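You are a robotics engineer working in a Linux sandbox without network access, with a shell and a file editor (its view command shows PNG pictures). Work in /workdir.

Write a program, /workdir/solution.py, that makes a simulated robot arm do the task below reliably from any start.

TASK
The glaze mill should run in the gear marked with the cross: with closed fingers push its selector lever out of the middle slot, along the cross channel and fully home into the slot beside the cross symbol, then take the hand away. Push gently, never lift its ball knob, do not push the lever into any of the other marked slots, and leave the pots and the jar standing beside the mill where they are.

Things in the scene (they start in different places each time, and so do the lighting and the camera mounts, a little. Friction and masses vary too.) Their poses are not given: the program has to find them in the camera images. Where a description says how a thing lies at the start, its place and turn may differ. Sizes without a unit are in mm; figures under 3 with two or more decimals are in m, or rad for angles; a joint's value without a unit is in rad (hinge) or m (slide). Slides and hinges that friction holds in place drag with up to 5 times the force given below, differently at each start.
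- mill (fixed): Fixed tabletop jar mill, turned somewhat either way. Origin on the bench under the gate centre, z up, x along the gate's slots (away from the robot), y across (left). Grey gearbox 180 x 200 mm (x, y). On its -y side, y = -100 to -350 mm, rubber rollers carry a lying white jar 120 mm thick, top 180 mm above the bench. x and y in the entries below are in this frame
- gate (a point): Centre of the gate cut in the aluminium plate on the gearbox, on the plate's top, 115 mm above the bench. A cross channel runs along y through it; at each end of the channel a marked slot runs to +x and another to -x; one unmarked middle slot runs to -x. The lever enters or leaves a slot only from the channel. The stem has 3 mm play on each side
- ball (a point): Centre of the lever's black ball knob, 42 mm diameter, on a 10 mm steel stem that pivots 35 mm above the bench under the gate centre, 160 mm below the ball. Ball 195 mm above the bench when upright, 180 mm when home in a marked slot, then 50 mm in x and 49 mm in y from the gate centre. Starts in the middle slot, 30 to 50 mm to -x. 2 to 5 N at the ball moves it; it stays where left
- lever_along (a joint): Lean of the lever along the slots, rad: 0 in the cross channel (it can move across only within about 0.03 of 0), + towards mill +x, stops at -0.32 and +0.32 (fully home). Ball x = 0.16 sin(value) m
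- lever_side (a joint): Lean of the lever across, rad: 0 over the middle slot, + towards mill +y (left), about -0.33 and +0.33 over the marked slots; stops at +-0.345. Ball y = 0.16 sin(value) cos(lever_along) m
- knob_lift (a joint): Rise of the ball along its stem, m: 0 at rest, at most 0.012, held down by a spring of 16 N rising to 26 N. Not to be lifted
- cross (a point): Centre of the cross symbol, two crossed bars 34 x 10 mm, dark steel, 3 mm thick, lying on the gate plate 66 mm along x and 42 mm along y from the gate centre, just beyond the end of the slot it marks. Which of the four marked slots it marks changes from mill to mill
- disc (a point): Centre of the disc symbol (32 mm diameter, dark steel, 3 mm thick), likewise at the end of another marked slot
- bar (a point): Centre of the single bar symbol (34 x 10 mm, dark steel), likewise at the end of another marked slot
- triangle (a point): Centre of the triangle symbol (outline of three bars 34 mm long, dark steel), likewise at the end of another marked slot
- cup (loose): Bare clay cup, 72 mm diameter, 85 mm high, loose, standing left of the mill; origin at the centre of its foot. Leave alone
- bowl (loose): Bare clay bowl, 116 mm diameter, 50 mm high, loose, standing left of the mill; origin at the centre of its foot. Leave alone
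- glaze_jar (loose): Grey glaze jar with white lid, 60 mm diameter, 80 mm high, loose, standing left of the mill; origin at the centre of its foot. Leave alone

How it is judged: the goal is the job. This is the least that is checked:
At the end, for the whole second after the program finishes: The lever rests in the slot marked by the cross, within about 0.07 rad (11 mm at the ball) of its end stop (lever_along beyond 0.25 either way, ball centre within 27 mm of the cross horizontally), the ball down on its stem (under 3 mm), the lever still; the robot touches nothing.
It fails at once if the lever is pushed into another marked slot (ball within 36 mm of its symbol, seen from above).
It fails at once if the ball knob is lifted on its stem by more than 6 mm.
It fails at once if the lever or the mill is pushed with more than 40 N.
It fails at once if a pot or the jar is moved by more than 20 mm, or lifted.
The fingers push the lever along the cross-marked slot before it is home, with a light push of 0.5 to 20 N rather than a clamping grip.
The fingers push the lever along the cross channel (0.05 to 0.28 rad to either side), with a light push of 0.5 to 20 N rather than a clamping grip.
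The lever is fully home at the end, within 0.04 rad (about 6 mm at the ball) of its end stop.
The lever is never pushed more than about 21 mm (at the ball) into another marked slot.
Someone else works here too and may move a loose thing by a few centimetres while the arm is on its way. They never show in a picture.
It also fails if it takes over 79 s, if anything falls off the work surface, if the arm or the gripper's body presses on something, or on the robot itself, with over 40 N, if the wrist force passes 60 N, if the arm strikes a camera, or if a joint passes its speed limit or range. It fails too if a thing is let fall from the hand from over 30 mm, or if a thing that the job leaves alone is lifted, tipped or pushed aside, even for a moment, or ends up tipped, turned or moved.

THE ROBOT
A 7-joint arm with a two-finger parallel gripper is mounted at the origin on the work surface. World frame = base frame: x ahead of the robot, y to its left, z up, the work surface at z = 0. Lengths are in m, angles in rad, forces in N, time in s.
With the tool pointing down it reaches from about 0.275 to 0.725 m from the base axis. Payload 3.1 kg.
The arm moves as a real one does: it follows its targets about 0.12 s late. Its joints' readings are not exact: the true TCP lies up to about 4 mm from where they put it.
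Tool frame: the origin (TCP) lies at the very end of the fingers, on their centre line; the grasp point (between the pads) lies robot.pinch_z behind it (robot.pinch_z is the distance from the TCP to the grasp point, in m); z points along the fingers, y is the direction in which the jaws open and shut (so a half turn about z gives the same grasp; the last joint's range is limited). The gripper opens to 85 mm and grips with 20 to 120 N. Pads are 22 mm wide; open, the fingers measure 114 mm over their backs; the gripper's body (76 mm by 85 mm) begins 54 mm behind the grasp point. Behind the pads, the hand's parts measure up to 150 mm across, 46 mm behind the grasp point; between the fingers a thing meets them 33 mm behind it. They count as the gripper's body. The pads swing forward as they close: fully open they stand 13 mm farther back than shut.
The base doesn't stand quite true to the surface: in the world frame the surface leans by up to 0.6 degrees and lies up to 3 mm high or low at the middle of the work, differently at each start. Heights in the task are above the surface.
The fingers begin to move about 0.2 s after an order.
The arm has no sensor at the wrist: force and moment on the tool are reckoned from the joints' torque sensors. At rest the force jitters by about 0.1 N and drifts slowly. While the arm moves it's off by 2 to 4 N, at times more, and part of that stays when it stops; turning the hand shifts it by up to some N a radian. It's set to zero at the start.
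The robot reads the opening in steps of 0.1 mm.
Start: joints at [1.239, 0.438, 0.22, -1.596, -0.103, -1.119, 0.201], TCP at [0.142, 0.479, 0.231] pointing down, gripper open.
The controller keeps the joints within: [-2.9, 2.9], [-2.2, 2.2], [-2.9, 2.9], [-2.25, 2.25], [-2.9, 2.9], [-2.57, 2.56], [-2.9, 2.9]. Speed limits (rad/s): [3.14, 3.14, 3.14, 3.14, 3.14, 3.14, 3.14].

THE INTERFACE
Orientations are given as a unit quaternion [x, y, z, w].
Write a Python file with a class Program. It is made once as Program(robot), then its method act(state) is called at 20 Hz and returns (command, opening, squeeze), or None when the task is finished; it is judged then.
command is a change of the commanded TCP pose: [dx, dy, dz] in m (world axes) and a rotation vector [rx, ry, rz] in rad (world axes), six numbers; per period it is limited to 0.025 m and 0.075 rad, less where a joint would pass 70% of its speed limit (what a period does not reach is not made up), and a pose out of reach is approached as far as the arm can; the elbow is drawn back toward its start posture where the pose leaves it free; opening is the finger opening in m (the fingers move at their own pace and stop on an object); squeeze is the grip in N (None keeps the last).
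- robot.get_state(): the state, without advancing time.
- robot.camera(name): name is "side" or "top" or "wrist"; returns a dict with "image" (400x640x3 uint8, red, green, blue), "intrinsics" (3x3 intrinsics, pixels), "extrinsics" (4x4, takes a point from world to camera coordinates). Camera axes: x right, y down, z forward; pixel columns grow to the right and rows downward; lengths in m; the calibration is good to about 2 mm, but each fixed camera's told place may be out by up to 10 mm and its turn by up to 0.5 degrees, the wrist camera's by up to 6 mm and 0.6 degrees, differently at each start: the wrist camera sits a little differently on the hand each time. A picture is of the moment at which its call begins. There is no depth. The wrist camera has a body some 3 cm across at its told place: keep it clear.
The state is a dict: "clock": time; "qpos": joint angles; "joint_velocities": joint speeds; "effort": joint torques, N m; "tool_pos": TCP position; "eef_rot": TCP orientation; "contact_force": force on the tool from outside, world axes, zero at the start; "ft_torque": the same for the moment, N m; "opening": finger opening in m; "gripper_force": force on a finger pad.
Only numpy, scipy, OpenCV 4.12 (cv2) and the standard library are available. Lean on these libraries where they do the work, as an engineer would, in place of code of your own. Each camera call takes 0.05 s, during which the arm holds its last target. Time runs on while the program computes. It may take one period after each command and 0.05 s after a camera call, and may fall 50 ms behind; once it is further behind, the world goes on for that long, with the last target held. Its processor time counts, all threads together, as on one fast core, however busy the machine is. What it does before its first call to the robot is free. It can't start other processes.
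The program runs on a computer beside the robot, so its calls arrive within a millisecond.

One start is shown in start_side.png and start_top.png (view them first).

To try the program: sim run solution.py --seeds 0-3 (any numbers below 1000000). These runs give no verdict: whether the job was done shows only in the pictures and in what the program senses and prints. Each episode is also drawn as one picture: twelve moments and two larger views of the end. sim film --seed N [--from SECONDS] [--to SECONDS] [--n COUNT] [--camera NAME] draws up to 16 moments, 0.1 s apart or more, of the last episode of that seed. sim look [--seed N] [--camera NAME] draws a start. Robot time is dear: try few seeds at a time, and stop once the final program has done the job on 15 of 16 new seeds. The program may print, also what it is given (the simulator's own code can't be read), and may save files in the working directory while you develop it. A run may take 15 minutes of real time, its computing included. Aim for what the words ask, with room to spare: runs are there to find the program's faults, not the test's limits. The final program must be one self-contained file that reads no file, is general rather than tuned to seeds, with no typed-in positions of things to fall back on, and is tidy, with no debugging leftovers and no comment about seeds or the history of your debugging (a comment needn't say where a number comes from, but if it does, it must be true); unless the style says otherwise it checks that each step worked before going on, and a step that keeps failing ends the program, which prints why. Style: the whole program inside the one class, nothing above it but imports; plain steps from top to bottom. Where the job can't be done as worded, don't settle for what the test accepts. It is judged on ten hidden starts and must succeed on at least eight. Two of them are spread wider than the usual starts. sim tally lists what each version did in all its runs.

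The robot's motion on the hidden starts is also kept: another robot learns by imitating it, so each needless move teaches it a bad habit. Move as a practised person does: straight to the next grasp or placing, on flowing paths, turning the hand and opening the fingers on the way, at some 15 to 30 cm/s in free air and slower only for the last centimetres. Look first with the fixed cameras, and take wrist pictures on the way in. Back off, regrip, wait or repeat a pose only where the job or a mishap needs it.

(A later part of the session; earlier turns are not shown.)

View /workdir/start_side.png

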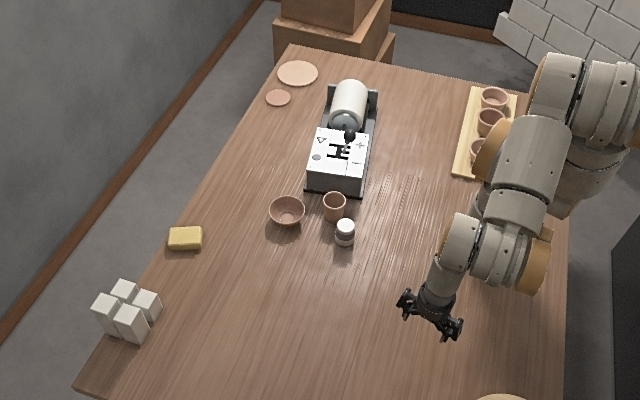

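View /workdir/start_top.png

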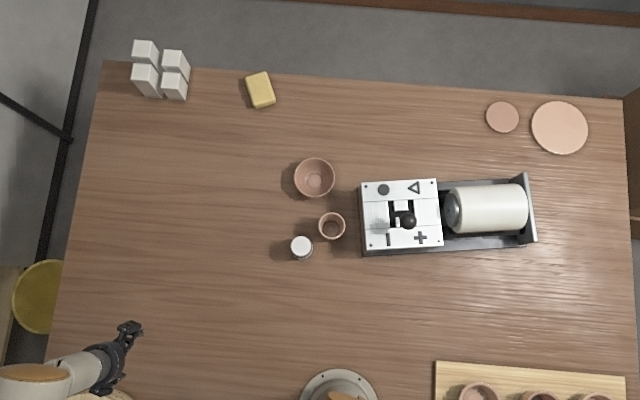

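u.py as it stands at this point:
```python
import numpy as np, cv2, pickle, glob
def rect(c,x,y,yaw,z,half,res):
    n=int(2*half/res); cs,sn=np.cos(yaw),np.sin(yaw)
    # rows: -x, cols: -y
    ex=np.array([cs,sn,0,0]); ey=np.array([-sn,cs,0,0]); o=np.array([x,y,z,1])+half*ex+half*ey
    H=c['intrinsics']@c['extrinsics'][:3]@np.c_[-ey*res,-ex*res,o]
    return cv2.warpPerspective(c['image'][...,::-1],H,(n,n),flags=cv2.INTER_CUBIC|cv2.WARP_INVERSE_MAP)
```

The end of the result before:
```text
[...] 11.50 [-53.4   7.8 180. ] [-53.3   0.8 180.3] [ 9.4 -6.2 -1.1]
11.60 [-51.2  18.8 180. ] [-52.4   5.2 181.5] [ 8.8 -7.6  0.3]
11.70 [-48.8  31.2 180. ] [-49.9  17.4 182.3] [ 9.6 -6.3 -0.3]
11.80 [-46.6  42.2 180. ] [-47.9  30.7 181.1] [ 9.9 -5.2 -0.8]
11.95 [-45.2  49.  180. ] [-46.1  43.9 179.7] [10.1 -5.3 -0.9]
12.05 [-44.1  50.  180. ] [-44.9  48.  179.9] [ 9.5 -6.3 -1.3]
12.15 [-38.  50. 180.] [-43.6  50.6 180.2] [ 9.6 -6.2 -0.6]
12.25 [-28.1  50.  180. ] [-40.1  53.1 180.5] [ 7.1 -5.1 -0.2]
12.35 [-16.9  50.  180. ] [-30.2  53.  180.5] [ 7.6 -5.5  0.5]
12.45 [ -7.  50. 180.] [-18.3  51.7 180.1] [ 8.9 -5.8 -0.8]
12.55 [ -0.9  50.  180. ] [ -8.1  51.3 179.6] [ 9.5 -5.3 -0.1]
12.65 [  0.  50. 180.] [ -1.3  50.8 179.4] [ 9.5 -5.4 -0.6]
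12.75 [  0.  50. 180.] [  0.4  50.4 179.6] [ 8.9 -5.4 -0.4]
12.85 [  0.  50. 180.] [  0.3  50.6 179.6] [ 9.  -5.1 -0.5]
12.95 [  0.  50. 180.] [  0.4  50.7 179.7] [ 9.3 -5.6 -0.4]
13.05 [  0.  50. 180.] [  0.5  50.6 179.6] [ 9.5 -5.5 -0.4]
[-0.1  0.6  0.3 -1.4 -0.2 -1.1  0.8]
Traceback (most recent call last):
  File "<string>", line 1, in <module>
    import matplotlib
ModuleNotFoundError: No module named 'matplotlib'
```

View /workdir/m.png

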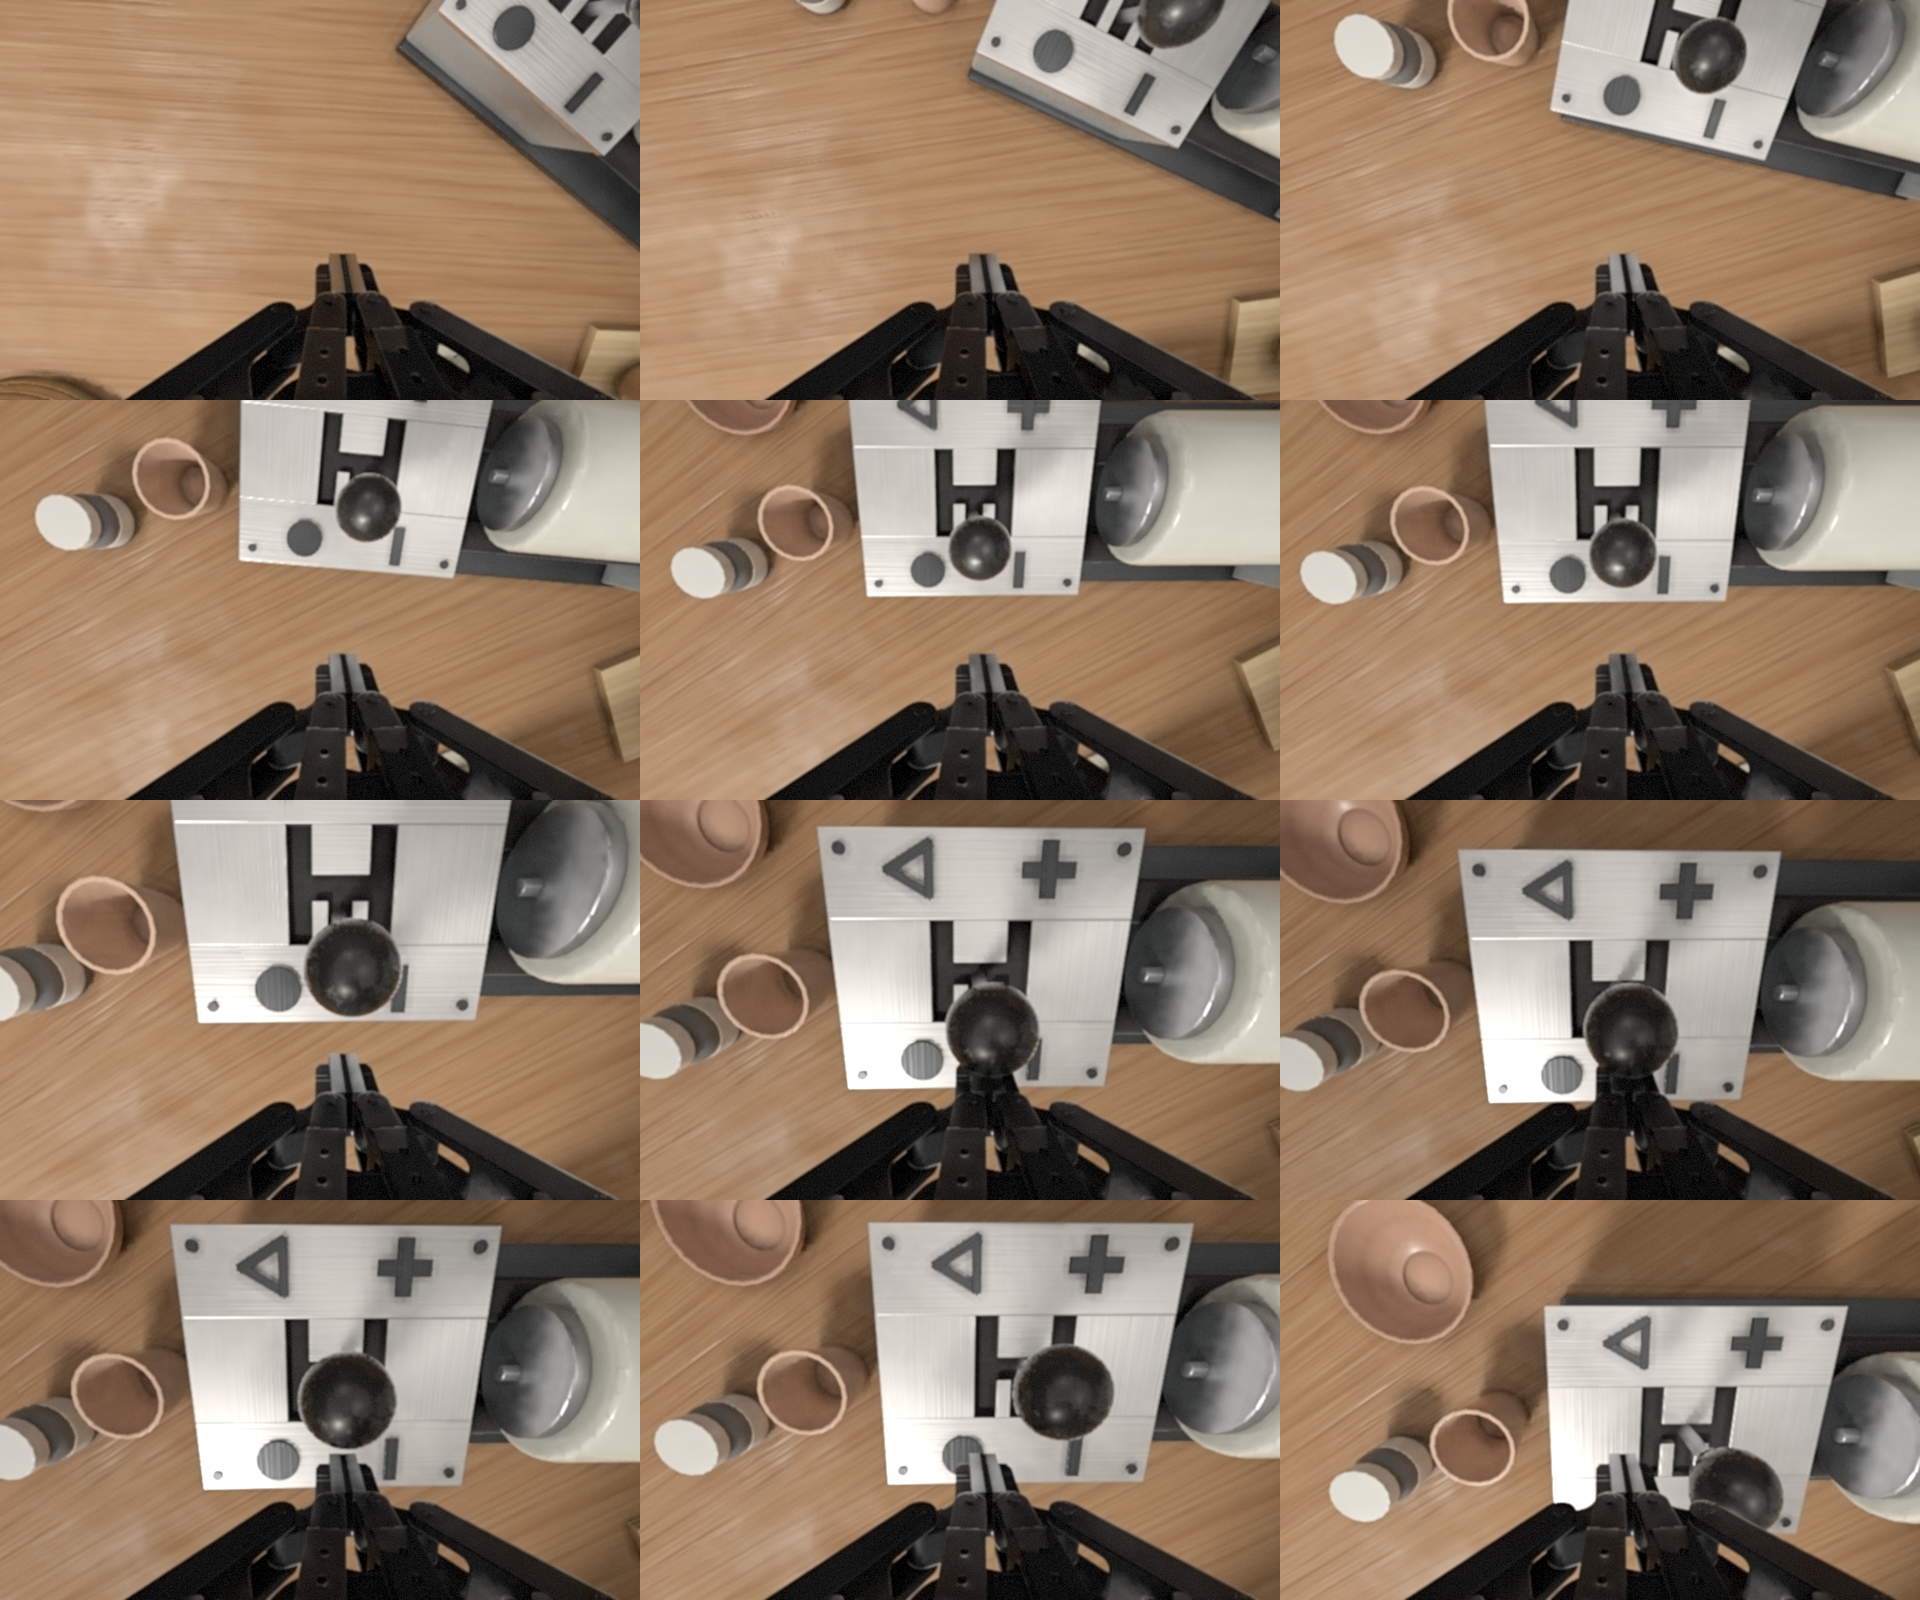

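```bash
cd /workdir; python3 -c "
from u import *
log,p=pickle.load(open('data/w0.pkl','rb'))
A=[rect(p[i][1],.55,-.0365,np.radians(-32),.115,.12,.0003) for i in (8,12)]
B=[cv2.resize(p[i][1]['image'][230:330,270:420,::-1],(800,533),interpolation=cv2.INTER_CUBIC) for i in (7,13)]
cv2.imwrite('m.png',np.vstack([np.hstack(A),np.hstack(B)]))"
```

View /workdir/m.png

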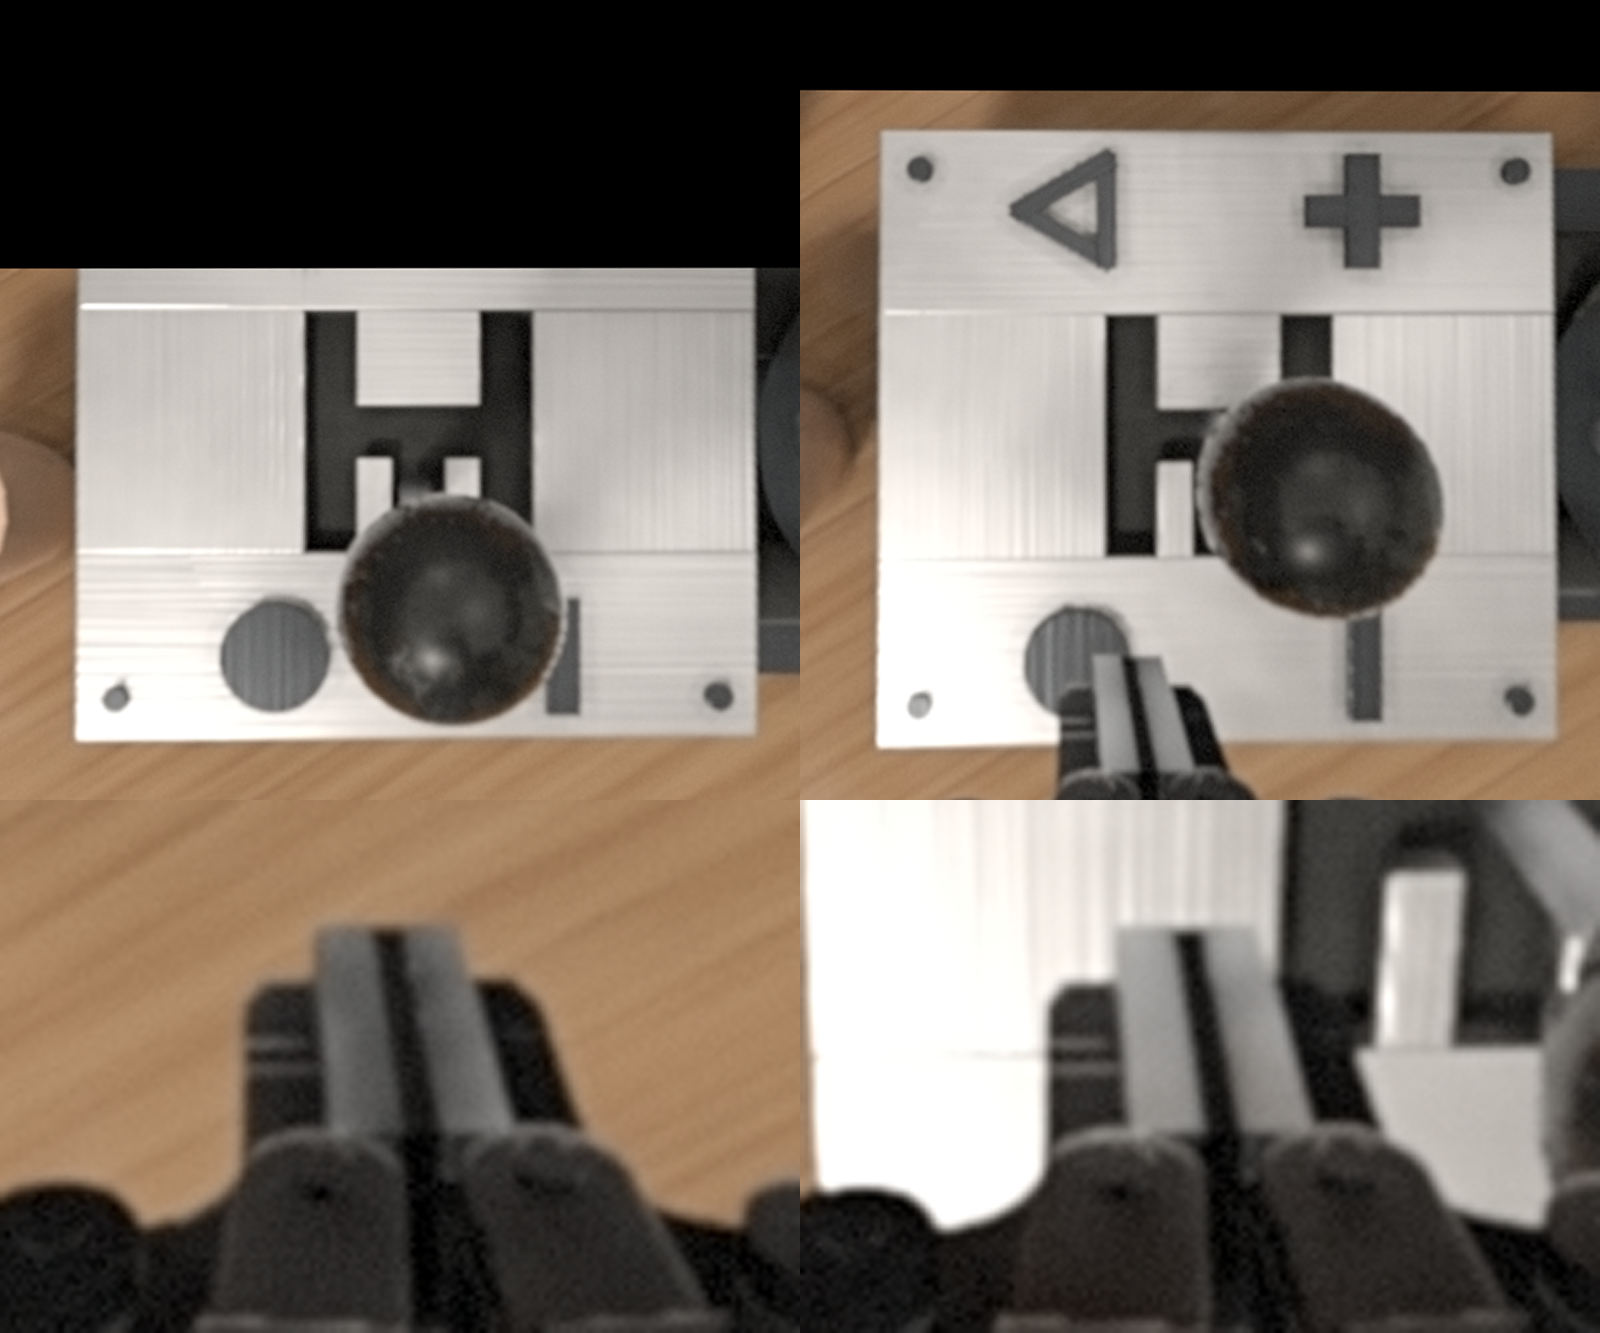

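```bash
cd /workdir; cat > solution.py <<'E'
import cv2
import numpy as np
from scipy.interpolate import BPoly, CubicHermiteSpline
from scipy.optimize import least_squares, linear_sum_assignment
from scipy.spatial.transform import Rotation


class Program:
    """Shifts the mill's lever into the slot marked by the cross, in three pushes.

    Each push is made with the flat side of the closed pads. A hand pose is
    (x, y, z, heading) with the fingers pointing down, a plate pose is the gate's
    (x, y, z, yaw, pitch, roll), and a lever state is (along, side).
    """

    # The mill (m, rad).
    PLATE_HEIGHT = 0.115
    PIVOT_DEPTH = 0.080
    LEVER = 0.160
    BALL_RADIUS = 0.021
    HOME = 0.32
    OVER_SLOT = 0.33
    PLATE = 0.001 * np.array([(90, 100), (-90, 100), (-90, -100), (90, -100)])
    GATE = 0.001 * np.array([
        (36, 34), (36, 18), (8, 18), (8, -18), (36, -18), (36, -34), (-36, -34), (-36, -18),
        (-8, -18), (-8, -8), (-36, -8), (-36, 8), (-8, 8), (-8, 18), (-36, 18), (-36, 34)])
    SYMBOL_PLACES = 0.001 * np.array([(66, 42, 3), (66, -42, 3), (-66, 42, 3), (-66, -42, 3)])

    # The hand and its motion (m, rad, s, N).
    PERIOD = 0.05
    TOUCH = BALL_RADIUS + 0.011  # fingers' centre line to ball centre while pushing
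    DEPTH = 0.018                # fingertips below the ball centre as a push begins
    GAP = 0.010                  # free run before the ball
    AIR_SPEED = 0.28
    PUSH_SPEED = 0.05
    CREEP_SPEED = 0.008
    TURN_SPEED = 1.4
    WRIST_RANGE = 2.8
    STOP_FORCE = 2.5             # rise over the sliding drag that marks an end stop
    JAM_FORCE = 9.0              # rise over the sliding drag that marks a jam on the way
    MAX_FORCE = 28.0
    TRIES = 3

    class Failure(Exception):
        """A step that could not be done."""

    def __init__(self, robot):
        cv2.setNumThreads(1)
        self.robot = robot
        self.edge_points, self.edge_normals = self.plate_edges()
        self.symbols = self.draw_symbols()
        self.state = None
        self.pose = None   # commanded hand pose
        self.gate = None   # gate centre in the arm's coordinates
        self.yaw = None    # turn of the mill
        self.lever = None  # lever state as last seen
        self.steps = self.job()

    def act(self, state):
        self.state = state
        return next(self.steps, None)

    # ------------------------------------------------------------------ the job

    def job(self):
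        tool_x = Rotation.from_quat(self.state["eef_rot"]).apply([1, 0, 0])
        self.pose = np.r_[self.state["tool_pos"], np.arctan2(tool_x[1], tool_x[0])]
        try:
            far_scores = self.find_mill()
            near_scores = yield from self.leave_middle_slot()
            along, side = self.choose_slot((far_scores + near_scores) / 2)
            yield from self.cross_channel(side)
            yield from self.push_home(along, side)
            print("Done: the lever is home in the slot marked by the cross.")
        except self.Failure as why:
            print("Stopped:", why)
            if self.lever is not None and np.linalg.norm(self.ball() - self.pose[:3]) < 0.08:
                yield from self.withdraw()

    def find_mill(self):
        """Finds mill and lever with a fixed camera; returns the symbol scores."""
        for name in ("top", "side"):
            view = self.take_picture(name)
            plate = self.find_plate(view, (0.5, 0.0), 0.48, np.radians(np.arange(-72, 73, 4)))
            lever = None if plate is None else self.find_lever(view, plate)
            if lever is not None:
                self.gate, self.yaw, self.lever = plate[:3].copy(), plate[3], lever
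                return self.score_symbols(view, plate)
        raise self.Failure("neither fixed camera shows the mill and its lever")

    def leave_middle_slot(self):
        """Pushes the lever into the channel; returns the symbol scores seen from there."""
        yield from self.fly_in(0.0, aim=True)
        for attempt in range(self.TRIES):
            if attempt:
                yield from self.go_round(0.0, 0.0)
            yield from self.push(0.0, 0.0)
            view, plate = self.check_lever()
            if self.lever[0] > -0.02:
                return self.score_symbols(view, plate)
        raise self.Failure("the lever does not come out of the middle slot")

    def choose_slot(self, scores):
        """Gives each symbol a place; returns the signs of x and y at the cross's place."""
        place = linear_sum_assignment(scores, maximize=True)[1][0]
        if scores[0, place] < 0.4:
            raise self.Failure("the cross cannot be made out")
        return np.sign(self.SYMBOL_PLACES[place, :2])

    def cross_channel(self, side):
        bearing = side * np.pi / 2
        for _ in range(self.TRIES):
            yield from self.go_round(bearing, bearing)
            yield from self.push(bearing, self.OVER_SLOT + 0.005)
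            self.check_lever()
            if side * self.lever[1] > self.OVER_SLOT - 0.015:
                return
        raise self.Failure("the lever does not reach the end of the cross channel")

    def push_home(self, along, side):
        bearing = 0.0 if along > 0 else np.pi
        yield from self.go_round(bearing, 0.0)
        for attempt in range(self.TRIES):
            if attempt:
                yield from self.fly_in(bearing)
            yield from self.push(bearing, self.HOME, to_stop=True)
            yield from self.withdraw()
            self.check_lever()
            if along * self.lever[0] > self.HOME - 0.025 and side * self.lever[1] > 0.25:
                return
        raise self.Failure("the lever does not go fully home")

    # ------------------------------------------------------------------ moves
    # A bearing is the direction of a push, counted from the mill's x axis.

    def fly_in(self, bearing, aim=False):
        """One curve to just behind the ball; with aim, wrist pictures correct it on the way."""
        goal = self.run_up_pose(bearing, 0.0)
        middle = (self.pose + goal) / 2
        middle[2] = max(self.pose[2], goal[2] + 0.10)
        behind = goal + np.r_[-0.07 * self.direction(bearing)[:2], 0.03, 0.0]
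        poses = self.pace([self.pose, middle, behind, goal], self.PUSH_SPEED)
        look_within = [0.16, 0.05] if aim else []
        seen, next_look = not aim, 0
        for i in range(len(poses)):
            near = look_within and np.linalg.norm((goal - self.pose)[:3]) < look_within[0]
            if near and next_look <= i < len(poses) - 4 and self.gate_in_view():
                next_look = i + 4
                plate = self.look()[1]
                if plate is not None:
                    seen = True
                    look_within.pop(0)
                    # The seen height and the nominal one are about equally uncertain.
                    self.gate = np.r_[plate[:2], (plate[2] + self.PLATE_HEIGHT) / 2]
                    self.yaw = plate[3]
                    goal = self.run_up_pose(bearing, 0.0)
                    poses[i:] += np.outer(self.ease(len(poses) - i), goal - poses[-1])
            if not seen and i >= len(poses) - 5:
                raise self.Failure("the wrist camera does not find the gate")
            yield self.command(poses[i])

    def go_round(self, bearing, heading):
        """Swings round the ball into the next push, turning the hand on the way."""
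        ball, start = self.ball(), self.pose.copy()
        goal = self.run_up_pose(bearing, heading)
        wrist_centred = start[3] + self.state["qpos"][6]
        goal[3] = np.clip(goal[3], wrist_centred - self.WRIST_RANGE, wrist_centred + self.WRIST_RANGE)
        first, last = complex(*(start[:2] - ball[:2])), complex(*(goal[:2] - ball[:2]))
        count = max(10, int(np.ceil(1.25 * abs(goal[3] - start[3]) / (self.TURN_SPEED * self.PERIOD))))
        times = self.PERIOD * np.arange(1, count + 1)
        radius = CubicHermiteSpline(
            times[-1] * np.array([0, 0.35, 0.75, 1]),
            [abs(first), abs(last) + 0.005, abs(last) + 0.007, abs(last)],
            [0.02, 0.01, 0.0, -self.PUSH_SPEED])
        for time, share in zip(times, self.ease(count, ramp=0.2)):
            angle = np.angle(first) + share * np.angle(last / first)
            pose = start + share * (goal - start)
            pose[:2] = ball[:2] + radius(time) * np.array([np.cos(angle), np.sin(angle)])
            yield self.command(pose)

    def push(self, bearing, lean, to_stop=False):
        """Pushes until the lever leans that far along the bearing, or meets resistance.

        Without to_stop, a picture taken while the pads touch the ball tells where the gate
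        lies in this direction, free of camera and arm offsets. With it, the end is felt for.
        """
        ahead = self.direction(bearing)
        first = (self.ball() - self.gate) @ ahead
        goal = self.LEVER * np.sin(lean)
        limit = goal + (0.006 if to_stop else 0.002)
        level = self.pose[2] - self.contact_height(first)
        free_force = np.array(self.state["contact_force"])
        located, look_at, drags = to_stop, first + 0.008, []

        def travel(position):
            """Where along the bearing the ball is when it touches a hand at this position."""
            return (position[:3] - self.gate) @ ahead + self.TOUCH

        while travel(self.pose) < limit:
            if not located and travel(self.state["tool_pos"]) > look_at:
                hand = self.robot.get_state()["tool_pos"]
                look_at += 0.006
                if self.look()[1] is not None:
                    seen = (self.ball() - self.gate) @ ahead
                    if seen > first + 0.003:
                        self.gate = self.gate + (travel(hand) - seen) * ahead
                        located = True

            reached = travel(self.state["tool_pos"])
            force = free_force - self.state["contact_force"]
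            rise = force @ ahead - np.median(drags) if len(drags) > 2 else 0.0
            allowed = self.STOP_FORCE if reached > goal - 0.004 else self.JAM_FORCE
            if rise > allowed or np.linalg.norm(force) > self.MAX_FORCE:
                yield self.command(self.pose + np.r_[(reached - travel(self.pose)) * ahead, 0.0])
                break
            if not to_stop and reached > goal - 0.001:
                break
            if located and reached > first + 0.005:
                drags.append(force @ ahead)

            left = max(goal - 0.001 - travel(self.pose), 0.0)
            speed = np.clip(np.sqrt(2 * 0.1 * left), self.CREEP_SPEED, self.PUSH_SPEED)
            pose = self.pose + np.r_[speed * self.PERIOD * ahead, 0.0]
            pose[2] = level + self.contact_height(max(travel(pose), first))
            yield self.command(pose)

    def withdraw(self):
        """Leaves the ball, then rises to where the wrist camera sees the gate."""
        facing = self.direction(self.pose[3] - self.yaw)
        away = facing * np.sign((self.pose[:3] - self.ball()) @ facing)
        back = -0.04 - (self.pose[:3] - self.gate) @ self.direction(0.0)
        end = min(back, 0.0) * self.direction(0.0) + [0, 0, 0.125]
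        offsets = [np.zeros(3), 0.025 * away, 0.025 * away + [0, 0, 0.08], end]
        for pose in self.pace([self.pose + np.r_[offset, 0.0] for offset in offsets], 0.0):
            yield self.command(pose)

    def command(self, pose):
        """One period's order toward a pose, with the fingers closed."""
        change = pose - self.pose
        change /= max(1.0, np.linalg.norm(change[:3]) / 0.024, abs(change[3]) / 0.074)
        self.pose = self.pose + change
        return np.r_[change[:3], 0.0, 0.0, change[3]], 0.0, 20.0

    def pace(self, controls, end_speed):
        """Poses, one a period, along a Bezier curve: speeding up, cruising, slowing down."""
        curve = BPoly(np.array(controls)[:, None], [0, 1])(np.linspace(0, 1, 400))
        pieces = np.linalg.norm(np.diff(curve[:, :3], axis=0), axis=1)
        gone = np.r_[0, np.cumsum(pieces)]
        speed = np.sqrt(np.minimum(2 * 0.6 * gone, end_speed ** 2 + 2 * 0.35 * (gone[-1] - gone)))
        speed = np.minimum(speed, self.AIR_SPEED)
        clock = np.r_[0, np.cumsum(2 * pieces / (speed[1:] + speed[:-1]))]
        times = np.linspace(0, clock[-1], int(np.ceil(clock[-1] / self.PERIOD)) + 1)[1:]
        return np.column_stack([np.interp(times, clock, column) for column in curve.T])

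    @staticmethod
    def ease(count, ramp=0.5):
        """Shares rising smoothly to 1; ramp is the part spent on speeding up."""
        phase = (np.arange(count) + 0.5) / count
        rate = np.minimum(np.minimum(phase, 1 - phase), ramp)
        return np.cumsum(rate) / rate.sum()

    # ------------------------------------------------------------------ geometry

    def direction(self, bearing):
        return np.array([np.cos(self.yaw + bearing), np.sin(self.yaw + bearing), 0.0])

    def ball(self):
        return self.to_world(np.r_[self.gate, self.yaw, 0, 0], self.ball_over_gate(self.lever))

    def ball_over_gate(self, lever):
        along, side = lever[..., 0], lever[..., 1]
        stem = np.stack([np.sin(along), np.sin(side) * np.cos(along), np.cos(side) * np.cos(along)], -1)
        return self.LEVER * stem - [0, 0, self.PIVOT_DEPTH]

    def run_up_pose(self, bearing, heading):
        tip = self.ball() - (self.TOUCH + self.GAP) * self.direction(bearing) - [0, 0, self.DEPTH]
        return np.r_[tip, self.yaw + heading]

    def contact_height(self, travel):
        """Height of the pushed spot of the ball; pads that follow it do not rub up or down."""
        return np.sqrt(self.LEVER ** 2 - travel ** 2) + self.BALL_RADIUS * travel / self.LEVER

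    def gate_in_view(self):
        """The wrist camera sees widely to the sides but only a short way ahead of the hand."""
        offset = self.gate - self.state["tool_pos"]
        return offset @ self.direction(self.pose[3] - self.yaw) < 0.115 - 0.28 * offset[2]

    @staticmethod
    def to_world(plate, points):
        return points @ Rotation.from_euler("ZYX", plate[3:]).as_matrix().T + plate[:3]

    def plate_edges(self):
        """Points on the outlines of plate and gate, with normals toward the bright metal."""
        points, normals = [], []
        for outline in (self.PLATE, self.GATE):
            for start, end in zip(outline, np.roll(outline, -1, axis=0)):
                length = np.linalg.norm(end - start)
                unit = (end - start) / length
                for distance in np.linspace(0.003, length - 0.003, max(2, int(length / 0.006))):
                    points.append(np.r_[start + distance * unit, 0.0])
                    normals.append([-unit[1], unit[0], 0.0])
        return np.array(points), np.array(normals)

    @staticmethod
    def draw_symbols():
        """Cross, disc, bar and triangle, dark on bright, at 1 mm a pixel."""
        x, y = np.mgrid[-20:21, -20:21]
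        bar = (abs(x) <= 17) & (abs(y) <= 5)
        outward = np.maximum(-y, 0.5 * y + np.sqrt(0.75) * abs(x))
        shapes = [bar | bar.T, np.hypot(x, y) <= 16, bar, abs(outward - 9) <= 3]
        return [cv2.GaussianBlur(np.float32(~shape), (0, 0), 1.2) for shape in shapes]

    # ------------------------------------------------------------------ vision

    def look(self):
        """Updates the lever from a wrist picture; returns (view, plate), or Nones if unseen."""
        view = self.take_picture("wrist")
        plate = self.find_plate(view, self.gate[:2], 0.17, [self.yaw])
        lever = None if plate is None else self.find_lever(view, plate)
        if lever is None:
            return None, None
        self.lever = lever
        return view, plate

    def check_lever(self):
        for _ in range(self.TRIES):
            view, plate = self.look()
            if plate is not None:
                return view, plate
        raise self.Failure("the wrist camera has lost sight of the lever")

    def take_picture(self, name):
        """A view: the blue channel, where metal stands out from wood, and the projection."""
        shot = self.robot.camera(name)
        image = cv2.GaussianBlur(np.float32(shot["image"][..., 2]), (0, 0), 0.7)
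        return image, np.asarray(shot["intrinsics"]) @ np.asarray(shot["extrinsics"])[:3]

    @staticmethod
    def project(view, points):
        pixels = points @ view[1][:, :3].T + view[1][:, 3]
        return pixels[..., :2] / pixels[..., 2:]

    def sample(self, view, points):
        """Brightness at a 2-D array of world points; NaN outside the picture."""
        return cv2.remap(view[0], np.float32(self.project(view, points)), None,
                         cv2.INTER_LINEAR, borderValue=np.nan)

    def find_plate(self, view, centre, span, yaws):
        """Searches a square about centre for the plate's outline; returns its pose or None."""
        cell, half = 0.004, 35
        ticks = np.arange(-span, span, cell)
        grid = np.stack(np.meshgrid(centre[0] + ticks, centre[1] + ticks, self.PLATE_HEIGHT), -1)[:, :, 0]
        flat = cv2.GaussianBlur(np.log(self.sample(view, grid) + 30), (3, 3), 0.7)
        slope_y, slope_x = np.nan_to_num(np.gradient(flat))
        strength = np.hypot(slope_x, slope_y) + 0.05
        # Summed over a shape, this equals the capped contrast across the shape's outline.
        inflow = -np.gradient(slope_x / strength, axis=1) - np.gradient(slope_y / strength, axis=0)
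        matches = []
        for yaw in yaws:
            turn = Rotation.from_euler("z", yaw).as_matrix()[:2, :2]
            outlines = [np.int32(np.round(4 * (outline @ turn.T / cell + half) + 1.5))
                        for outline in (self.PLATE, self.GATE)]
            shape = cv2.fillPoly(np.zeros((8 * half + 4,) * 2, np.float32), outlines, 1.0)
            shape = cv2.resize(shape, None, fx=0.25, fy=0.25, interpolation=cv2.INTER_AREA)
            _, score, _, (column, row) = cv2.minMaxLoc(cv2.matchTemplate(inflow, shape, cv2.TM_CCORR))
            matches.append((score, np.r_[grid[row + half, column + half], yaw, 0, 0]))
        guess = max(matches, key=lambda match: match[0])[1]

        def outline_at(plate, shift=0.0):
            return self.to_world(plate, self.edge_points + shift * self.edge_normals)

        plate, support = self.fit_outline(view, outline_at, guess, [0.02, 0.02, 0.003, 0.1, 0.005, 0.005])
        return plate if support > 0.45 else None

    def find_lever(self, view, plate):
        """Tries the ball at every place the gate allows; returns the lever state or None."""
        eye = -np.linalg.solve(view[1][:, :3], view[1][:, 3])
        angles = np.linspace(0, 2 * np.pi, 40, endpoint=False)[:, None]

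        def rim_at(lever, shift=0.0):
            centre = self.to_world(plate, self.ball_over_gate(lever))[..., None, :]
            distance = np.linalg.norm(centre - eye, axis=-1, keepdims=True)
            sight = (centre - eye) / distance
            across = np.cross(sight, [1.0, 0.0, 0.0])
            across /= np.linalg.norm(across, axis=-1, keepdims=True)
            radius = lever[..., 2:, None] / np.sqrt(1 - (self.BALL_RADIUS / distance) ** 2) + shift
            return centre + radius * (np.cos(angles) * across + np.sin(angles) * np.cross(sight, across))

        along, side = np.mgrid[-0.33:0.331:0.015, -0.345:0.346:0.015]
        free = (abs(along) < 0.05) | (abs(side) > 0.29) | ((abs(side) < 0.05) & (along < 0))
        places = np.column_stack([along[free], side[free], np.full(free.sum(), self.BALL_RADIUS)])
        outside, inside = (self.sample(view, rim_at(places, shift)) + 20 for shift in (0.002, -0.003))
        scores = np.nansum(np.clip(np.log(outside / inside), -0.5, 0.5), axis=1)
        lever, support = self.fit_outline(view, rim_at, places[scores.argmax()], [0.1, 0.1, 0.0005])
        return lever[:2] if support > 0.4 else None

    def fit_outline(self, view, outline_at, guess, spread):
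        """Fits a model's outline to the picture's edges, held loosely to the guess by spread.

        outline_at(parameters, shift) gives world points, shifted toward the bright side.
        Returns the parameters and the share of the outline in view that lies on an edge.
        """
        change, spread = np.zeros(len(guess)), np.array(spread)
        for width in (0.007, 0.003):
            points = outline_at(guess + change * spread)
            reach = outline_at(guess + change * spread, width) - points
            lines = points[:, None] + np.linspace(-1, 1, 31)[:, None] * reach[:, None]
            profiles = self.sample(view, lines)
            in_view = np.isfinite(profiles).all(axis=1)
            profiles = cv2.GaussianBlur(np.nan_to_num(profiles), (9, 1), 2.0, borderType=cv2.BORDER_REPLICATE)
            slopes = np.gradient(profiles, axis=1)
            found = in_view & (slopes.max(axis=1) > 0.8)
            if found.sum() < 0.2 * len(points):
                return guess, 0.0
            edges = self.project(view, lines[found, slopes[found].argmax(axis=1)])
            normals = self.project(view, lines[found, -1]) - self.project(view, lines[found, 0])
            normals /= np.linalg.norm(normals, axis=1, keepdims=True)

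            def misses(trial):
                pixels = self.project(view, outline_at(guess + trial * spread)[found])
                return ((pixels - edges) * normals).sum(axis=1)

            def residuals(trial):
                miss = misses(trial)
                return np.r_[np.sign(miss) * np.sqrt(np.log1p(miss ** 2)), trial]

            change = least_squares(residuals, change, method="lm", ftol=1e-3).x
        return guess + change * spread, (abs(misses(change)) < 1.2).sum() / in_view.sum()

    def score_symbols(self, view, plate):
        """How well each symbol (row) matches the picture at each place (column)."""
        patch = 0.001 * np.moveaxis(np.mgrid[-23:24, -23:24, 0:1][..., 0], 0, -1)
        scores = np.zeros((4, 4))
        for column, place in enumerate(self.SYMBOL_PLACES):
            seen = self.sample(view, self.to_world(plate, place + patch))
            if np.isfinite(seen).all():
                scores[:, column] = [cv2.matchTemplate(seen, symbol, cv2.TM_CCOEFF_NORMED).max()
                                     for symbol in self.symbols]
        return scores
E
cat > off.py <<'E'
from u import *
from solution import Program
import time
np.set_printoptions(precision=4,suppress=True,linewidth=170)
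class Rb:
    def camera(s,n): return s.c
r=Rb(); P=Program(r)
fo=P.fit_outline
def f(*a):
    x,s=fo(*a); print('  ',x,'sup %.2f'%s,end=''); return x,s
P.fit_outline=f
if __name__=='__main__':
  st,d=pickle.load(open(glob.glob('data/p_*')[0],'rb'))
  for n in ('side','top'):
    r.c=d[n]; t=time.process_time(); s=P.find_mill(); print('\n',s,time.process_time()-t)
  log,p=pickle.load(open('data/w0.pkl','rb'))
  for s,c in p[2:]:
    r.c=c; t=time.process_time(); v,pl=P.look(); print(' t %.3f'%(time.process_time()-t))
  r.c=p[10][1]; print(P.score_symbols(*P.look()))
E
python3 off.py
```

```text
   [ 0.5358 -0.0292  0.1111 -0.5519  0.0044  0.003 ] sup 0.93   [-0.2312  0.0003  0.0201] sup 0.97
 [[0.6263 0.9193 0.7858 0.703 ]
 [0.7469 0.8247 0.9693 0.6401]
 [0.5624 0.7272 0.5554 0.9511]
 [0.8158 0.4147 0.5823 0.2958]] 0.08118518299999988
   [ 0.5481 -0.0364  0.1182 -0.5591 -0.0016  0.0002] sup 0.93   [-0.211   0.0412  0.0221] sup 0.82
 [[0.6092 0.9667 0.763  0.6888]
 [0.7553 0.7834 0.985  0.5528]
 [0.495  0.7299 0.5471 0.9706]
 [0.8858 0.3687 0.5817 0.2625]] 0.07564555100000003
   [ 0.5391 -0.037   0.1173 -0.5589  0.0007  0.0001] sup 0.95   [-0.3645 -0.0708  0.021 ] sup 0.25 t 0.039
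   [ 0.5394 -0.0364  0.117  -0.5554  0.0033  0.0013] sup 0.85   [-0.231  -0.0026  0.0205] sup 0.90 t 0.034
   [ 0.5391 -0.0353  0.1182 -0.5542  0.003   0.0034] sup 0.83   [-0.2333 -0.0002  0.0202] sup 0.65 t 0.029
   [ 0.5393 -0.0347  0.1187 -0.5534  0.0026  0.0045] sup 0.81   [-0.2356 -0.0002  0.0199] sup 0.95 t 0.031
   [ 0.5393 -0.0343  0.119  -0.5545  0.0036  0.0053] sup 0.87   [-0.2376  0.0004  0.0198] sup 0.88 t 0.033
   [ 0.5392 -0.0346  0.1189 -0.5548  0.0035  0.0071] sup 0.85   [-0.2375  0.0013  0.0199] sup 0.88 t 0.031
   [ 0.5391 -0.0357  0.1187 -0.5554  0.0052  0.0117] sup 0.90   [-0.2387  0.0044  0.0201] sup 0.80 t 0.035
   [ 0.5392 -0.0355  0.119  -0.5587  0.0082  0.0145] sup 0.86   [-0.0604  0.0046  0.0201] sup 0.57 t 0.037
   [ 0.5393 -0.0354  0.1192 -0.559   0.0096  0.0139] sup 0.80   [0.0208 0.0026 0.0199] sup 0.65 t 0.037
   [ 0.5391 -0.0355  0.119  -0.5583  0.0086  0.0149] sup 0.80   [0.0218 0.0045 0.02  ] sup 0.88 t 0.038
   [ 0.539  -0.0353  0.1183 -0.5591  0.0089  0.0124] sup 0.84   [0.023  0.0019 0.0203] sup 0.70 t 0.032
   [ 0.5393 -0.035   0.1179 -0.5593  0.0054  0.0036] sup 0.73   [ 0.0084 -0.0067  0.0213] sup 0.35 t 0.038
   [ 0.5393 -0.0354  0.1192 -0.559   0.0096  0.0139] sup 0.80   [0.0208 0.0026 0.0199] sup 0.65[[ 0.5623  0.9664  0.7035  0.0235]
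 [ 0.7057  0.81    0.9221 -0.0075]
 [ 0.4292  0.7038  0.5537  0.2115]
 [ 0.8975  0.4106  0.5501 -0.0845]]
```

```bash
cd /workdir; cat > ov.py <<'E'
from off import *
st,d=pickle.load(open(glob.glob('data/p_*')[0],'rb'))
r.c=d['top']; P.find_mill()
log,p=pickle.load(open('data/w0.pkl','rb'))
pts=[]
def f(v,o,g,s):
    x,s=fo(v,o,g,s); pts.append(P.project(v,o(x))); return x,s
P.fit_outline=f
O=[]
for i in (10,13):
    pts.clear(); r.c=p[i][1]; P.look()
    im=cv2.resize(r.c['image'][...,::-1],None,fx=3,fy=3,interpolation=cv2.INTER_CUBIC)
    for q in np.vstack(pts): cv2.circle(im,tuple(np.int32(np.round((q*3+1)*16))),24,(0,0,255),-1,cv2.LINE_AA,4)
    O.append(im[120:1080,500:1540] if i==10 else im[120:1080,760:1740])
cv2.imwrite('m.png',np.hstack(O))
E
python3 ov.py >/dev/null
```

View /workdir/m.png

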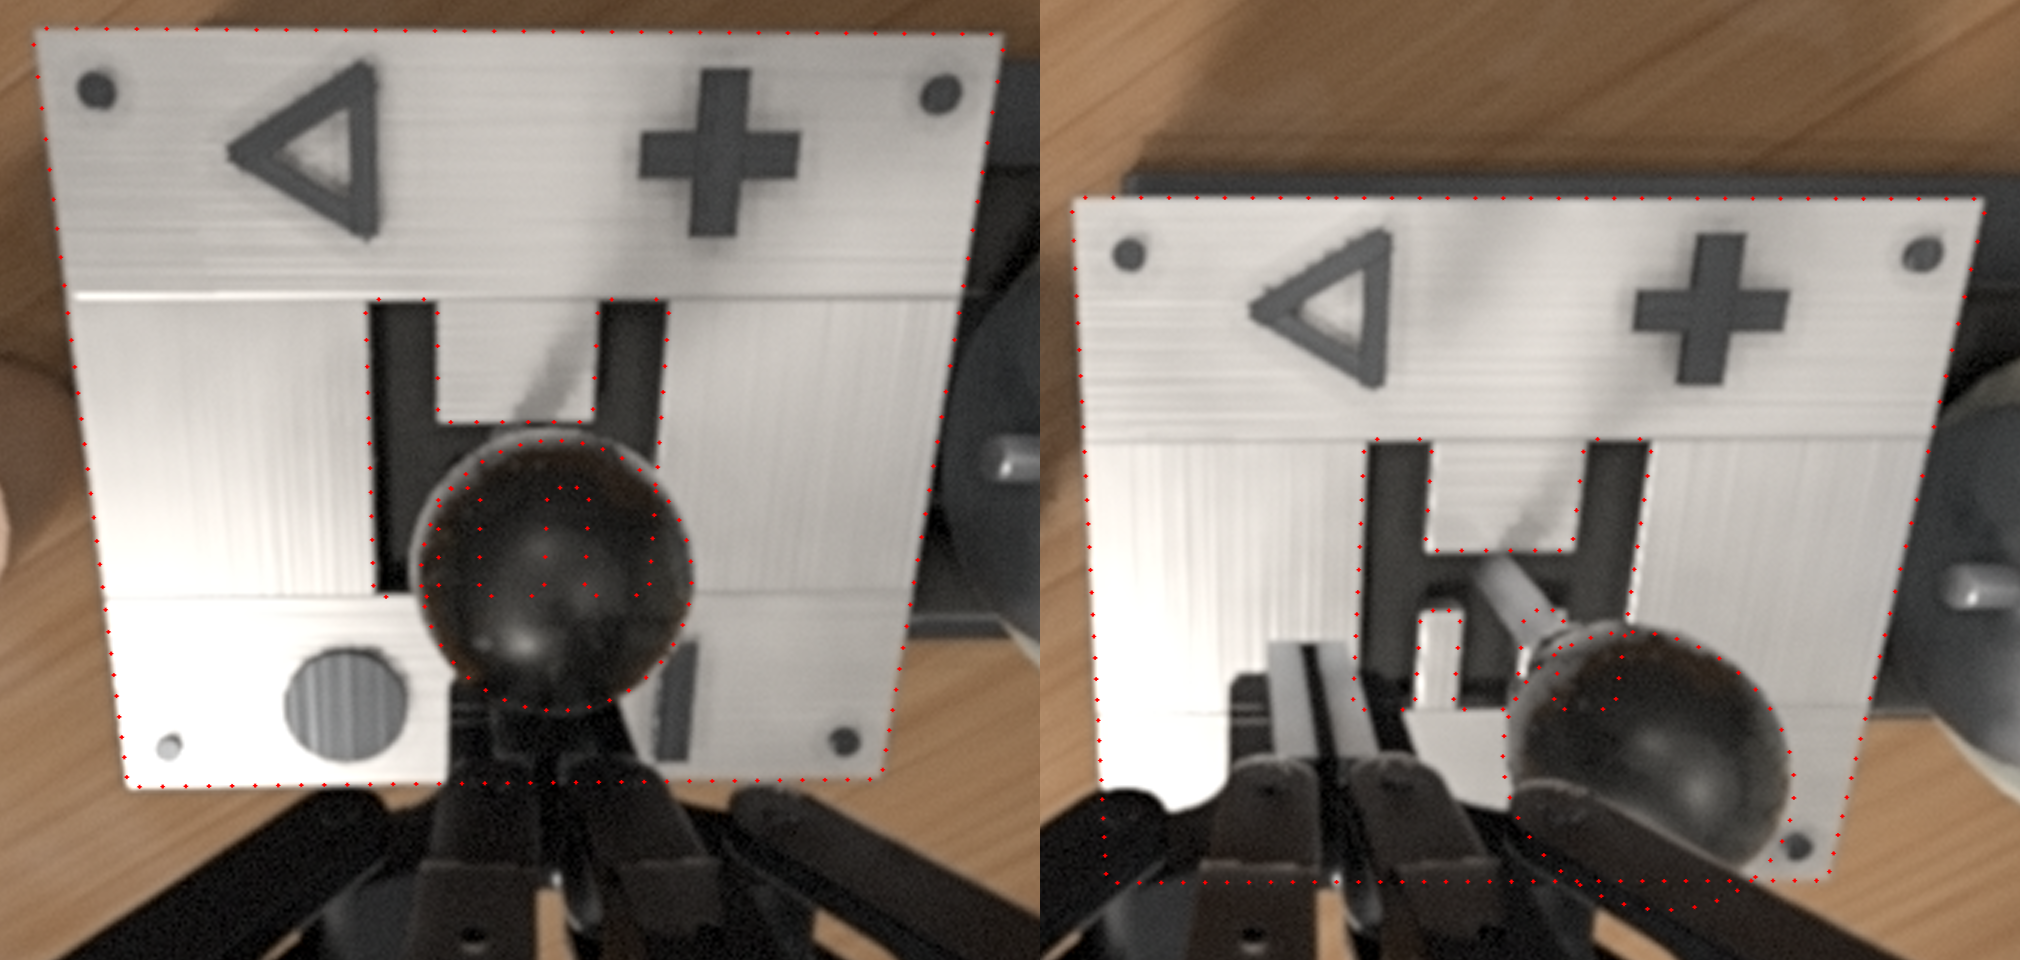

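```bash
cd /workdir; sed -i 's/0.003, 0.1, 0.005, 0.005\]/0.004, 0.1, 0.01, 0.01]/' solution.py
cat > tail.txt <<'E'

import pickle, time
Base=Program
class Program(Base):
    def __init__(s,r):
        super().__init__(r); s.log=[]; s.pics=[]; s.sup=[]; s.ph=''
        np.set_printoptions(precision=4,suppress=True,linewidth=170)
    def act(s,st):
        o=super().act(st); s.log.append((st,s.pose.copy(),s.gate,s.yaw,s.ph))
        if o is None:
            print('q7',min(l[0]['qpos'][6] for l in s.log),max(l[0]['qpos'][6] for l in s.log))
            n='data/r_%d.pkl'%(time.time()*1000); print(n); pickle.dump((s.log,s.pics),open(n,'wb'))
        return o
    def take_picture(s,n):
        v=super().take_picture(n); s.pics.append((n,v,s.gate,s.yaw)); return v
    def fit_outline(s,*a):
        x,u=super().fit_outline(*a); print('t%.2f'%s.state['clock'] if len(x)==6 else '',x,'%.2f'%u,end=' ' if len(x)==6 else '\n'); return x,u
    def choose_slot(s,sc):
        r=super().choose_slot(sc); print('cross',sc[0],r); return r
    def push(s,b,l,to_stop=False):
        g=s.gate.copy(); i=len(s.log); s.ph='push'
        yield from super().push(b,l,to_stop); s.ph=''
        F=np.array([e[0]['contact_force'] for e in s.log[i:]]+[s.state['contact_force']]); F=F[0]-F; d=s.direction(b)
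        print('PUSH t%.2f shift %.1f reached-goal %.1f Fmed %.1f Flast %.1f |F|max %.1f'%(s.state['clock'],(s.gate-g)@d*1e3,((s.state['tool_pos']-s.gate)@d+s.TOUCH-.16*np.sin(l))*1e3,np.median(F@d),F[-1]@d,np.linalg.norm(F,axis=1).max()))
E
cat solution.py tail.txt > dbg.py; sim run dbg.py --seeds 0,2,4,5
```

```text
seed 0: ran (13.5 s)
  peaks (forces smoothed over 0.04 s; joint_speed as a share of its limit): {'wrist_N': 27.75, 'joint_speed': 0.43}
  printed:
    t0.00 [ 0.5479 -0.0363  0.1192 -0.559  -0.0046  0.0006] 0.93  [-0.2091  0.0414  0.0221] 0.82
    t2.30 [ 0.5393 -0.0358  0.1185 -0.5539  0.0072  0.0111] 0.83  [-0.2381  0.0036  0.0202] 0.80
    t3.25 [ 0.5393 -0.0358  0.1189 -0.5575  0.0104  0.0149] 0.94  [-0.227   0.008   0.0203] 0.68
    t3.40 [ 0.5393 -0.0357  0.1189 -0.5574  0.0103  0.0163] 0.91  [-0.188   0.0088  0.0202] 0.60
    PUSH t4.20 shift 6.9 reached-goal -0.9 Fmed 7.6 Flast 7.6 |F|max 13.6
    t4.20 [ 0.5394 -0.0357  0.1192 -0.5582  0.01    0.0184] 0.85  [-0.0091  0.0074  0.0199] 0.70
    cross [0.5861 0.9673 0.7128 0.3689] [ 1. -1.]
    t6.25 [ 0.5426 -0.0315  0.119  -0.557  -0.0017  0.0138] 0.71  [ 0.0004 -0.0533  0.0203] 0.78
    PUSH t7.60 shift 1.0 reached-goal -0.9 Fmed 6.0 Flast 10.4 |F|max 11.7
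    t7.60 [ 0.5426 -0.0317  0.1195 -0.558  -0.0032  0.0114] 0.60  [ 0.0012 -0.3308  0.0201] 0.90
    PUSH t10.90 shift 0.0 reached-goal 1.2 Fmed 5.4 Flast 11.6 |F|max 13.5
    t12.15 [ 0.5397 -0.034   0.121  -0.5572  0.0106  0.0149] 0.98  [ 0.3285 -0.3317  0.02  ] 0.97
    Done: the lever is home in the slot marked by the cross.
    q7 0.20128691624835196 2.1592867155236433
    data/r_1799188705203.pkl
seed 2: ran (13.3 s)
  peaks (forces smoothed over 0.04 s; joint_speed as a share of its limit): {'wrist_N': 39.78, 'joint_speed': 0.43}
  printed:
    t0.00 [ 0.5245  0.049   0.1212 -0.1032  0.0042 -0.002 ] 0.93  [-0.1998 -0.0372  0.0218] 0.88
    t2.05 [ 0.5116  0.0442  0.1152 -0.1132  0.0027  0.001 ] 0.61  [-0.2172  0.0054  0.0197] 0.95
    t2.30 [ 0.5118  0.0455  0.1144 -0.1093 -0.003  -0.0053] 0.75  [-0.2135  0.0013  0.0199] 0.90
    t3.10 [ 0.5116  0.0462  0.1141 -0.1097 -0.0011  0.0007] 0.82  [-0.1976  0.0057  0.0203] 0.78
    t3.25 [ 0.5115  0.0461  0.1141 -0.109  -0.002   0.0036] 0.81  [-0.1552  0.0085  0.0202] 0.75
    PUSH t3.95 shift 6.2 reached-goal -0.5 Fmed 5.7 Flast 6.2 |F|max 10.8
    t3.95 [ 0.511   0.0464  0.1139 -0.1097 -0.0032  0.0036] 0.78  [-0.0038  0.008   0.02  ] 0.65
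    cross [0.582  0.7488 0.6795 0.6265] [-1. -1.]
    t5.95 [ 0.5133  0.0525  0.1133 -0.109   0.0007  0.0101] 0.71  [ 0.0042 -0.043   0.0205] 0.68
    PUSH t7.10 shift 0.5 reached-goal -0.9 Fmed 3.8 Flast 6.4 |F|max 9.0
    t7.10 [ 0.5137  0.0524  0.1134 -0.111  -0.0014  0.0123] 0.59  [ 0.0052 -0.3287  0.0204] 0.78
    PUSH t10.85 shift 0.0 reached-goal 2.4 Fmed 4.5 Flast 4.7 |F|max 7.9
    t11.95 [ 0.5114  0.0464  0.1148 -0.1092 -0.0094  0.0121] 0.93  [-0.3253 -0.3156  0.0201] 1.00
    Done: the lever is home in the slot marked by the cross.
    q7 0.20129160874084043 1.862295993948491
    data/r_1799188706926.pkl
seed 4: ran (13.4 s)
  peaks (forces smoothed over 0.04 s; joint_speed as a share of its limit): {'wrist_N': 25.71, 'joint_speed': 0.43}
  printed:
    t0.00 [ 0.521   0.0579  0.1135 -0.0878 -0.0038 -0.0007] 0.92  [-0.1998 -0.0477  0.0219] 0.75
    t2.05 [ 0.5297  0.0585  0.1136 -0.0777  0.0097  0.0042] 0.79  [-0.2356 -0.0121  0.0205] 0.72
    t2.30 [ 0.53    0.0583  0.1132 -0.0793  0.0127  0.0016] 0.82  [-0.2394 -0.016   0.0202] 0.93
    t3.10 [ 0.53    0.0583  0.1133 -0.0799  0.0137  0.0022] 0.91  [-0.1956 -0.0148  0.0205] 0.72
    PUSH t3.90 shift 2.5 reached-goal -0.5 Fmed 5.8 Flast 5.8 |F|max 11.0
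    t3.90 [ 0.5299  0.0584  0.1135 -0.0791  0.0111  0.0035] 0.76  [-0.0044 -0.0159  0.0202] 0.70
    cross [0.683  0.7455 0.943  0.2385] [-1.  1.]
    t5.90 [ 0.5296  0.0607  0.1137 -0.0796  0.0109 -0.0031] 0.71  [0.0069 0.0113 0.0204] 0.57
    PUSH t7.20 shift 4.7 reached-goal -1.6 Fmed 8.3 Flast 12.2 |F|max 12.5
    t7.20 [ 0.5295  0.0607  0.1134 -0.0787  0.0117 -0.0002] 0.57  [0.0065 0.3296 0.0203] 0.93
    PUSH t10.95 shift 0.0 reached-goal 4.4 Fmed 5.2 Flast 4.9 |F|max 7.5
    t12.05 [ 0.5289  0.0597  0.1142 -0.0772  0.0104  0.0053] 0.95  [-0.3198  0.3259  0.0201] 0.90
    Done: the lever is home in the slot marked by the cross.
    q7 -1.1562485984206605 0.4956338478713047
    data/r_1799188704267.pkl
seed 5: ran (13.2 s)
  peaks (forces smoothed over 0.04 s; joint_speed as a share of its limit): {'wrist_N': 25.14, 'joint_speed': 0.43}
  printed:
    t0.00 [ 0.5216  0.0472  0.1118 -0.0275  0.0052  0.0002] 0.95  [-0.2011 -0.0439  0.0219] 0.85
    t1.70 [ 0.526   0.0463  0.1109 -0.0299  0.0098  0.0046] 0.94  [-0.2114 -0.0328  0.021 ] 1.00
    t2.20 [ 0.5276  0.0454  0.112  -0.029   0.0045  0.0072] 0.82  [-0.2182 -0.0204  0.0202] 0.82
    t3.15 [ 0.5277  0.0458  0.1116 -0.029   0.0002  0.0084] 0.89  [-0.1535 -0.0185  0.0202] 0.70
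    PUSH t3.90 shift -1.2 reached-goal -0.6 Fmed 6.9 Flast 7.7 |F|max 11.6
    t3.90 [ 0.5273  0.0461  0.1114 -0.0283  0.0021  0.0091] 0.71  [-0.0026 -0.0209  0.0201] 0.78
    cross [0.9691 0.7008 0.5484 0.5064] [1. 1.]
    t5.95 [ 0.5259  0.0539  0.1106 -0.0301  0.0097  0.0133] 0.67  [0.0025 0.0121 0.0205] 0.75
    PUSH t7.20 shift 5.1 reached-goal -0.8 Fmed 2.6 Flast 2.7 |F|max 5.1
    t7.20 [ 0.5252  0.0539  0.1105 -0.0316  0.0092  0.0089] 0.53  [0.0029 0.3312 0.0204] 0.85
    PUSH t10.60 shift 0.0 reached-goal 0.6 Fmed 5.1 Flast 9.1 |F|max 10.8
    t11.85 [ 0.5262  0.0474  0.1117 -0.0277  0.002  -0.0012] 0.91  [0.331  0.3068 0.0202] 0.95
    Done: the lever is home in the slot marked by the cross.
    q7 -1.2392627789388677 0.41116575942364997
    data/r_1799188702877.pkl
seed 0 drawn, picture: /workdir/pics/film_6_0.png
seed 2 drawn, picture: /workdir/pics/film_6_2.png
seed 4 drawn, picture: /workdir/pics/film_6_4.png
seed 5 drawn, picture: /workdir/pics/film_6_5.png
4 run
```

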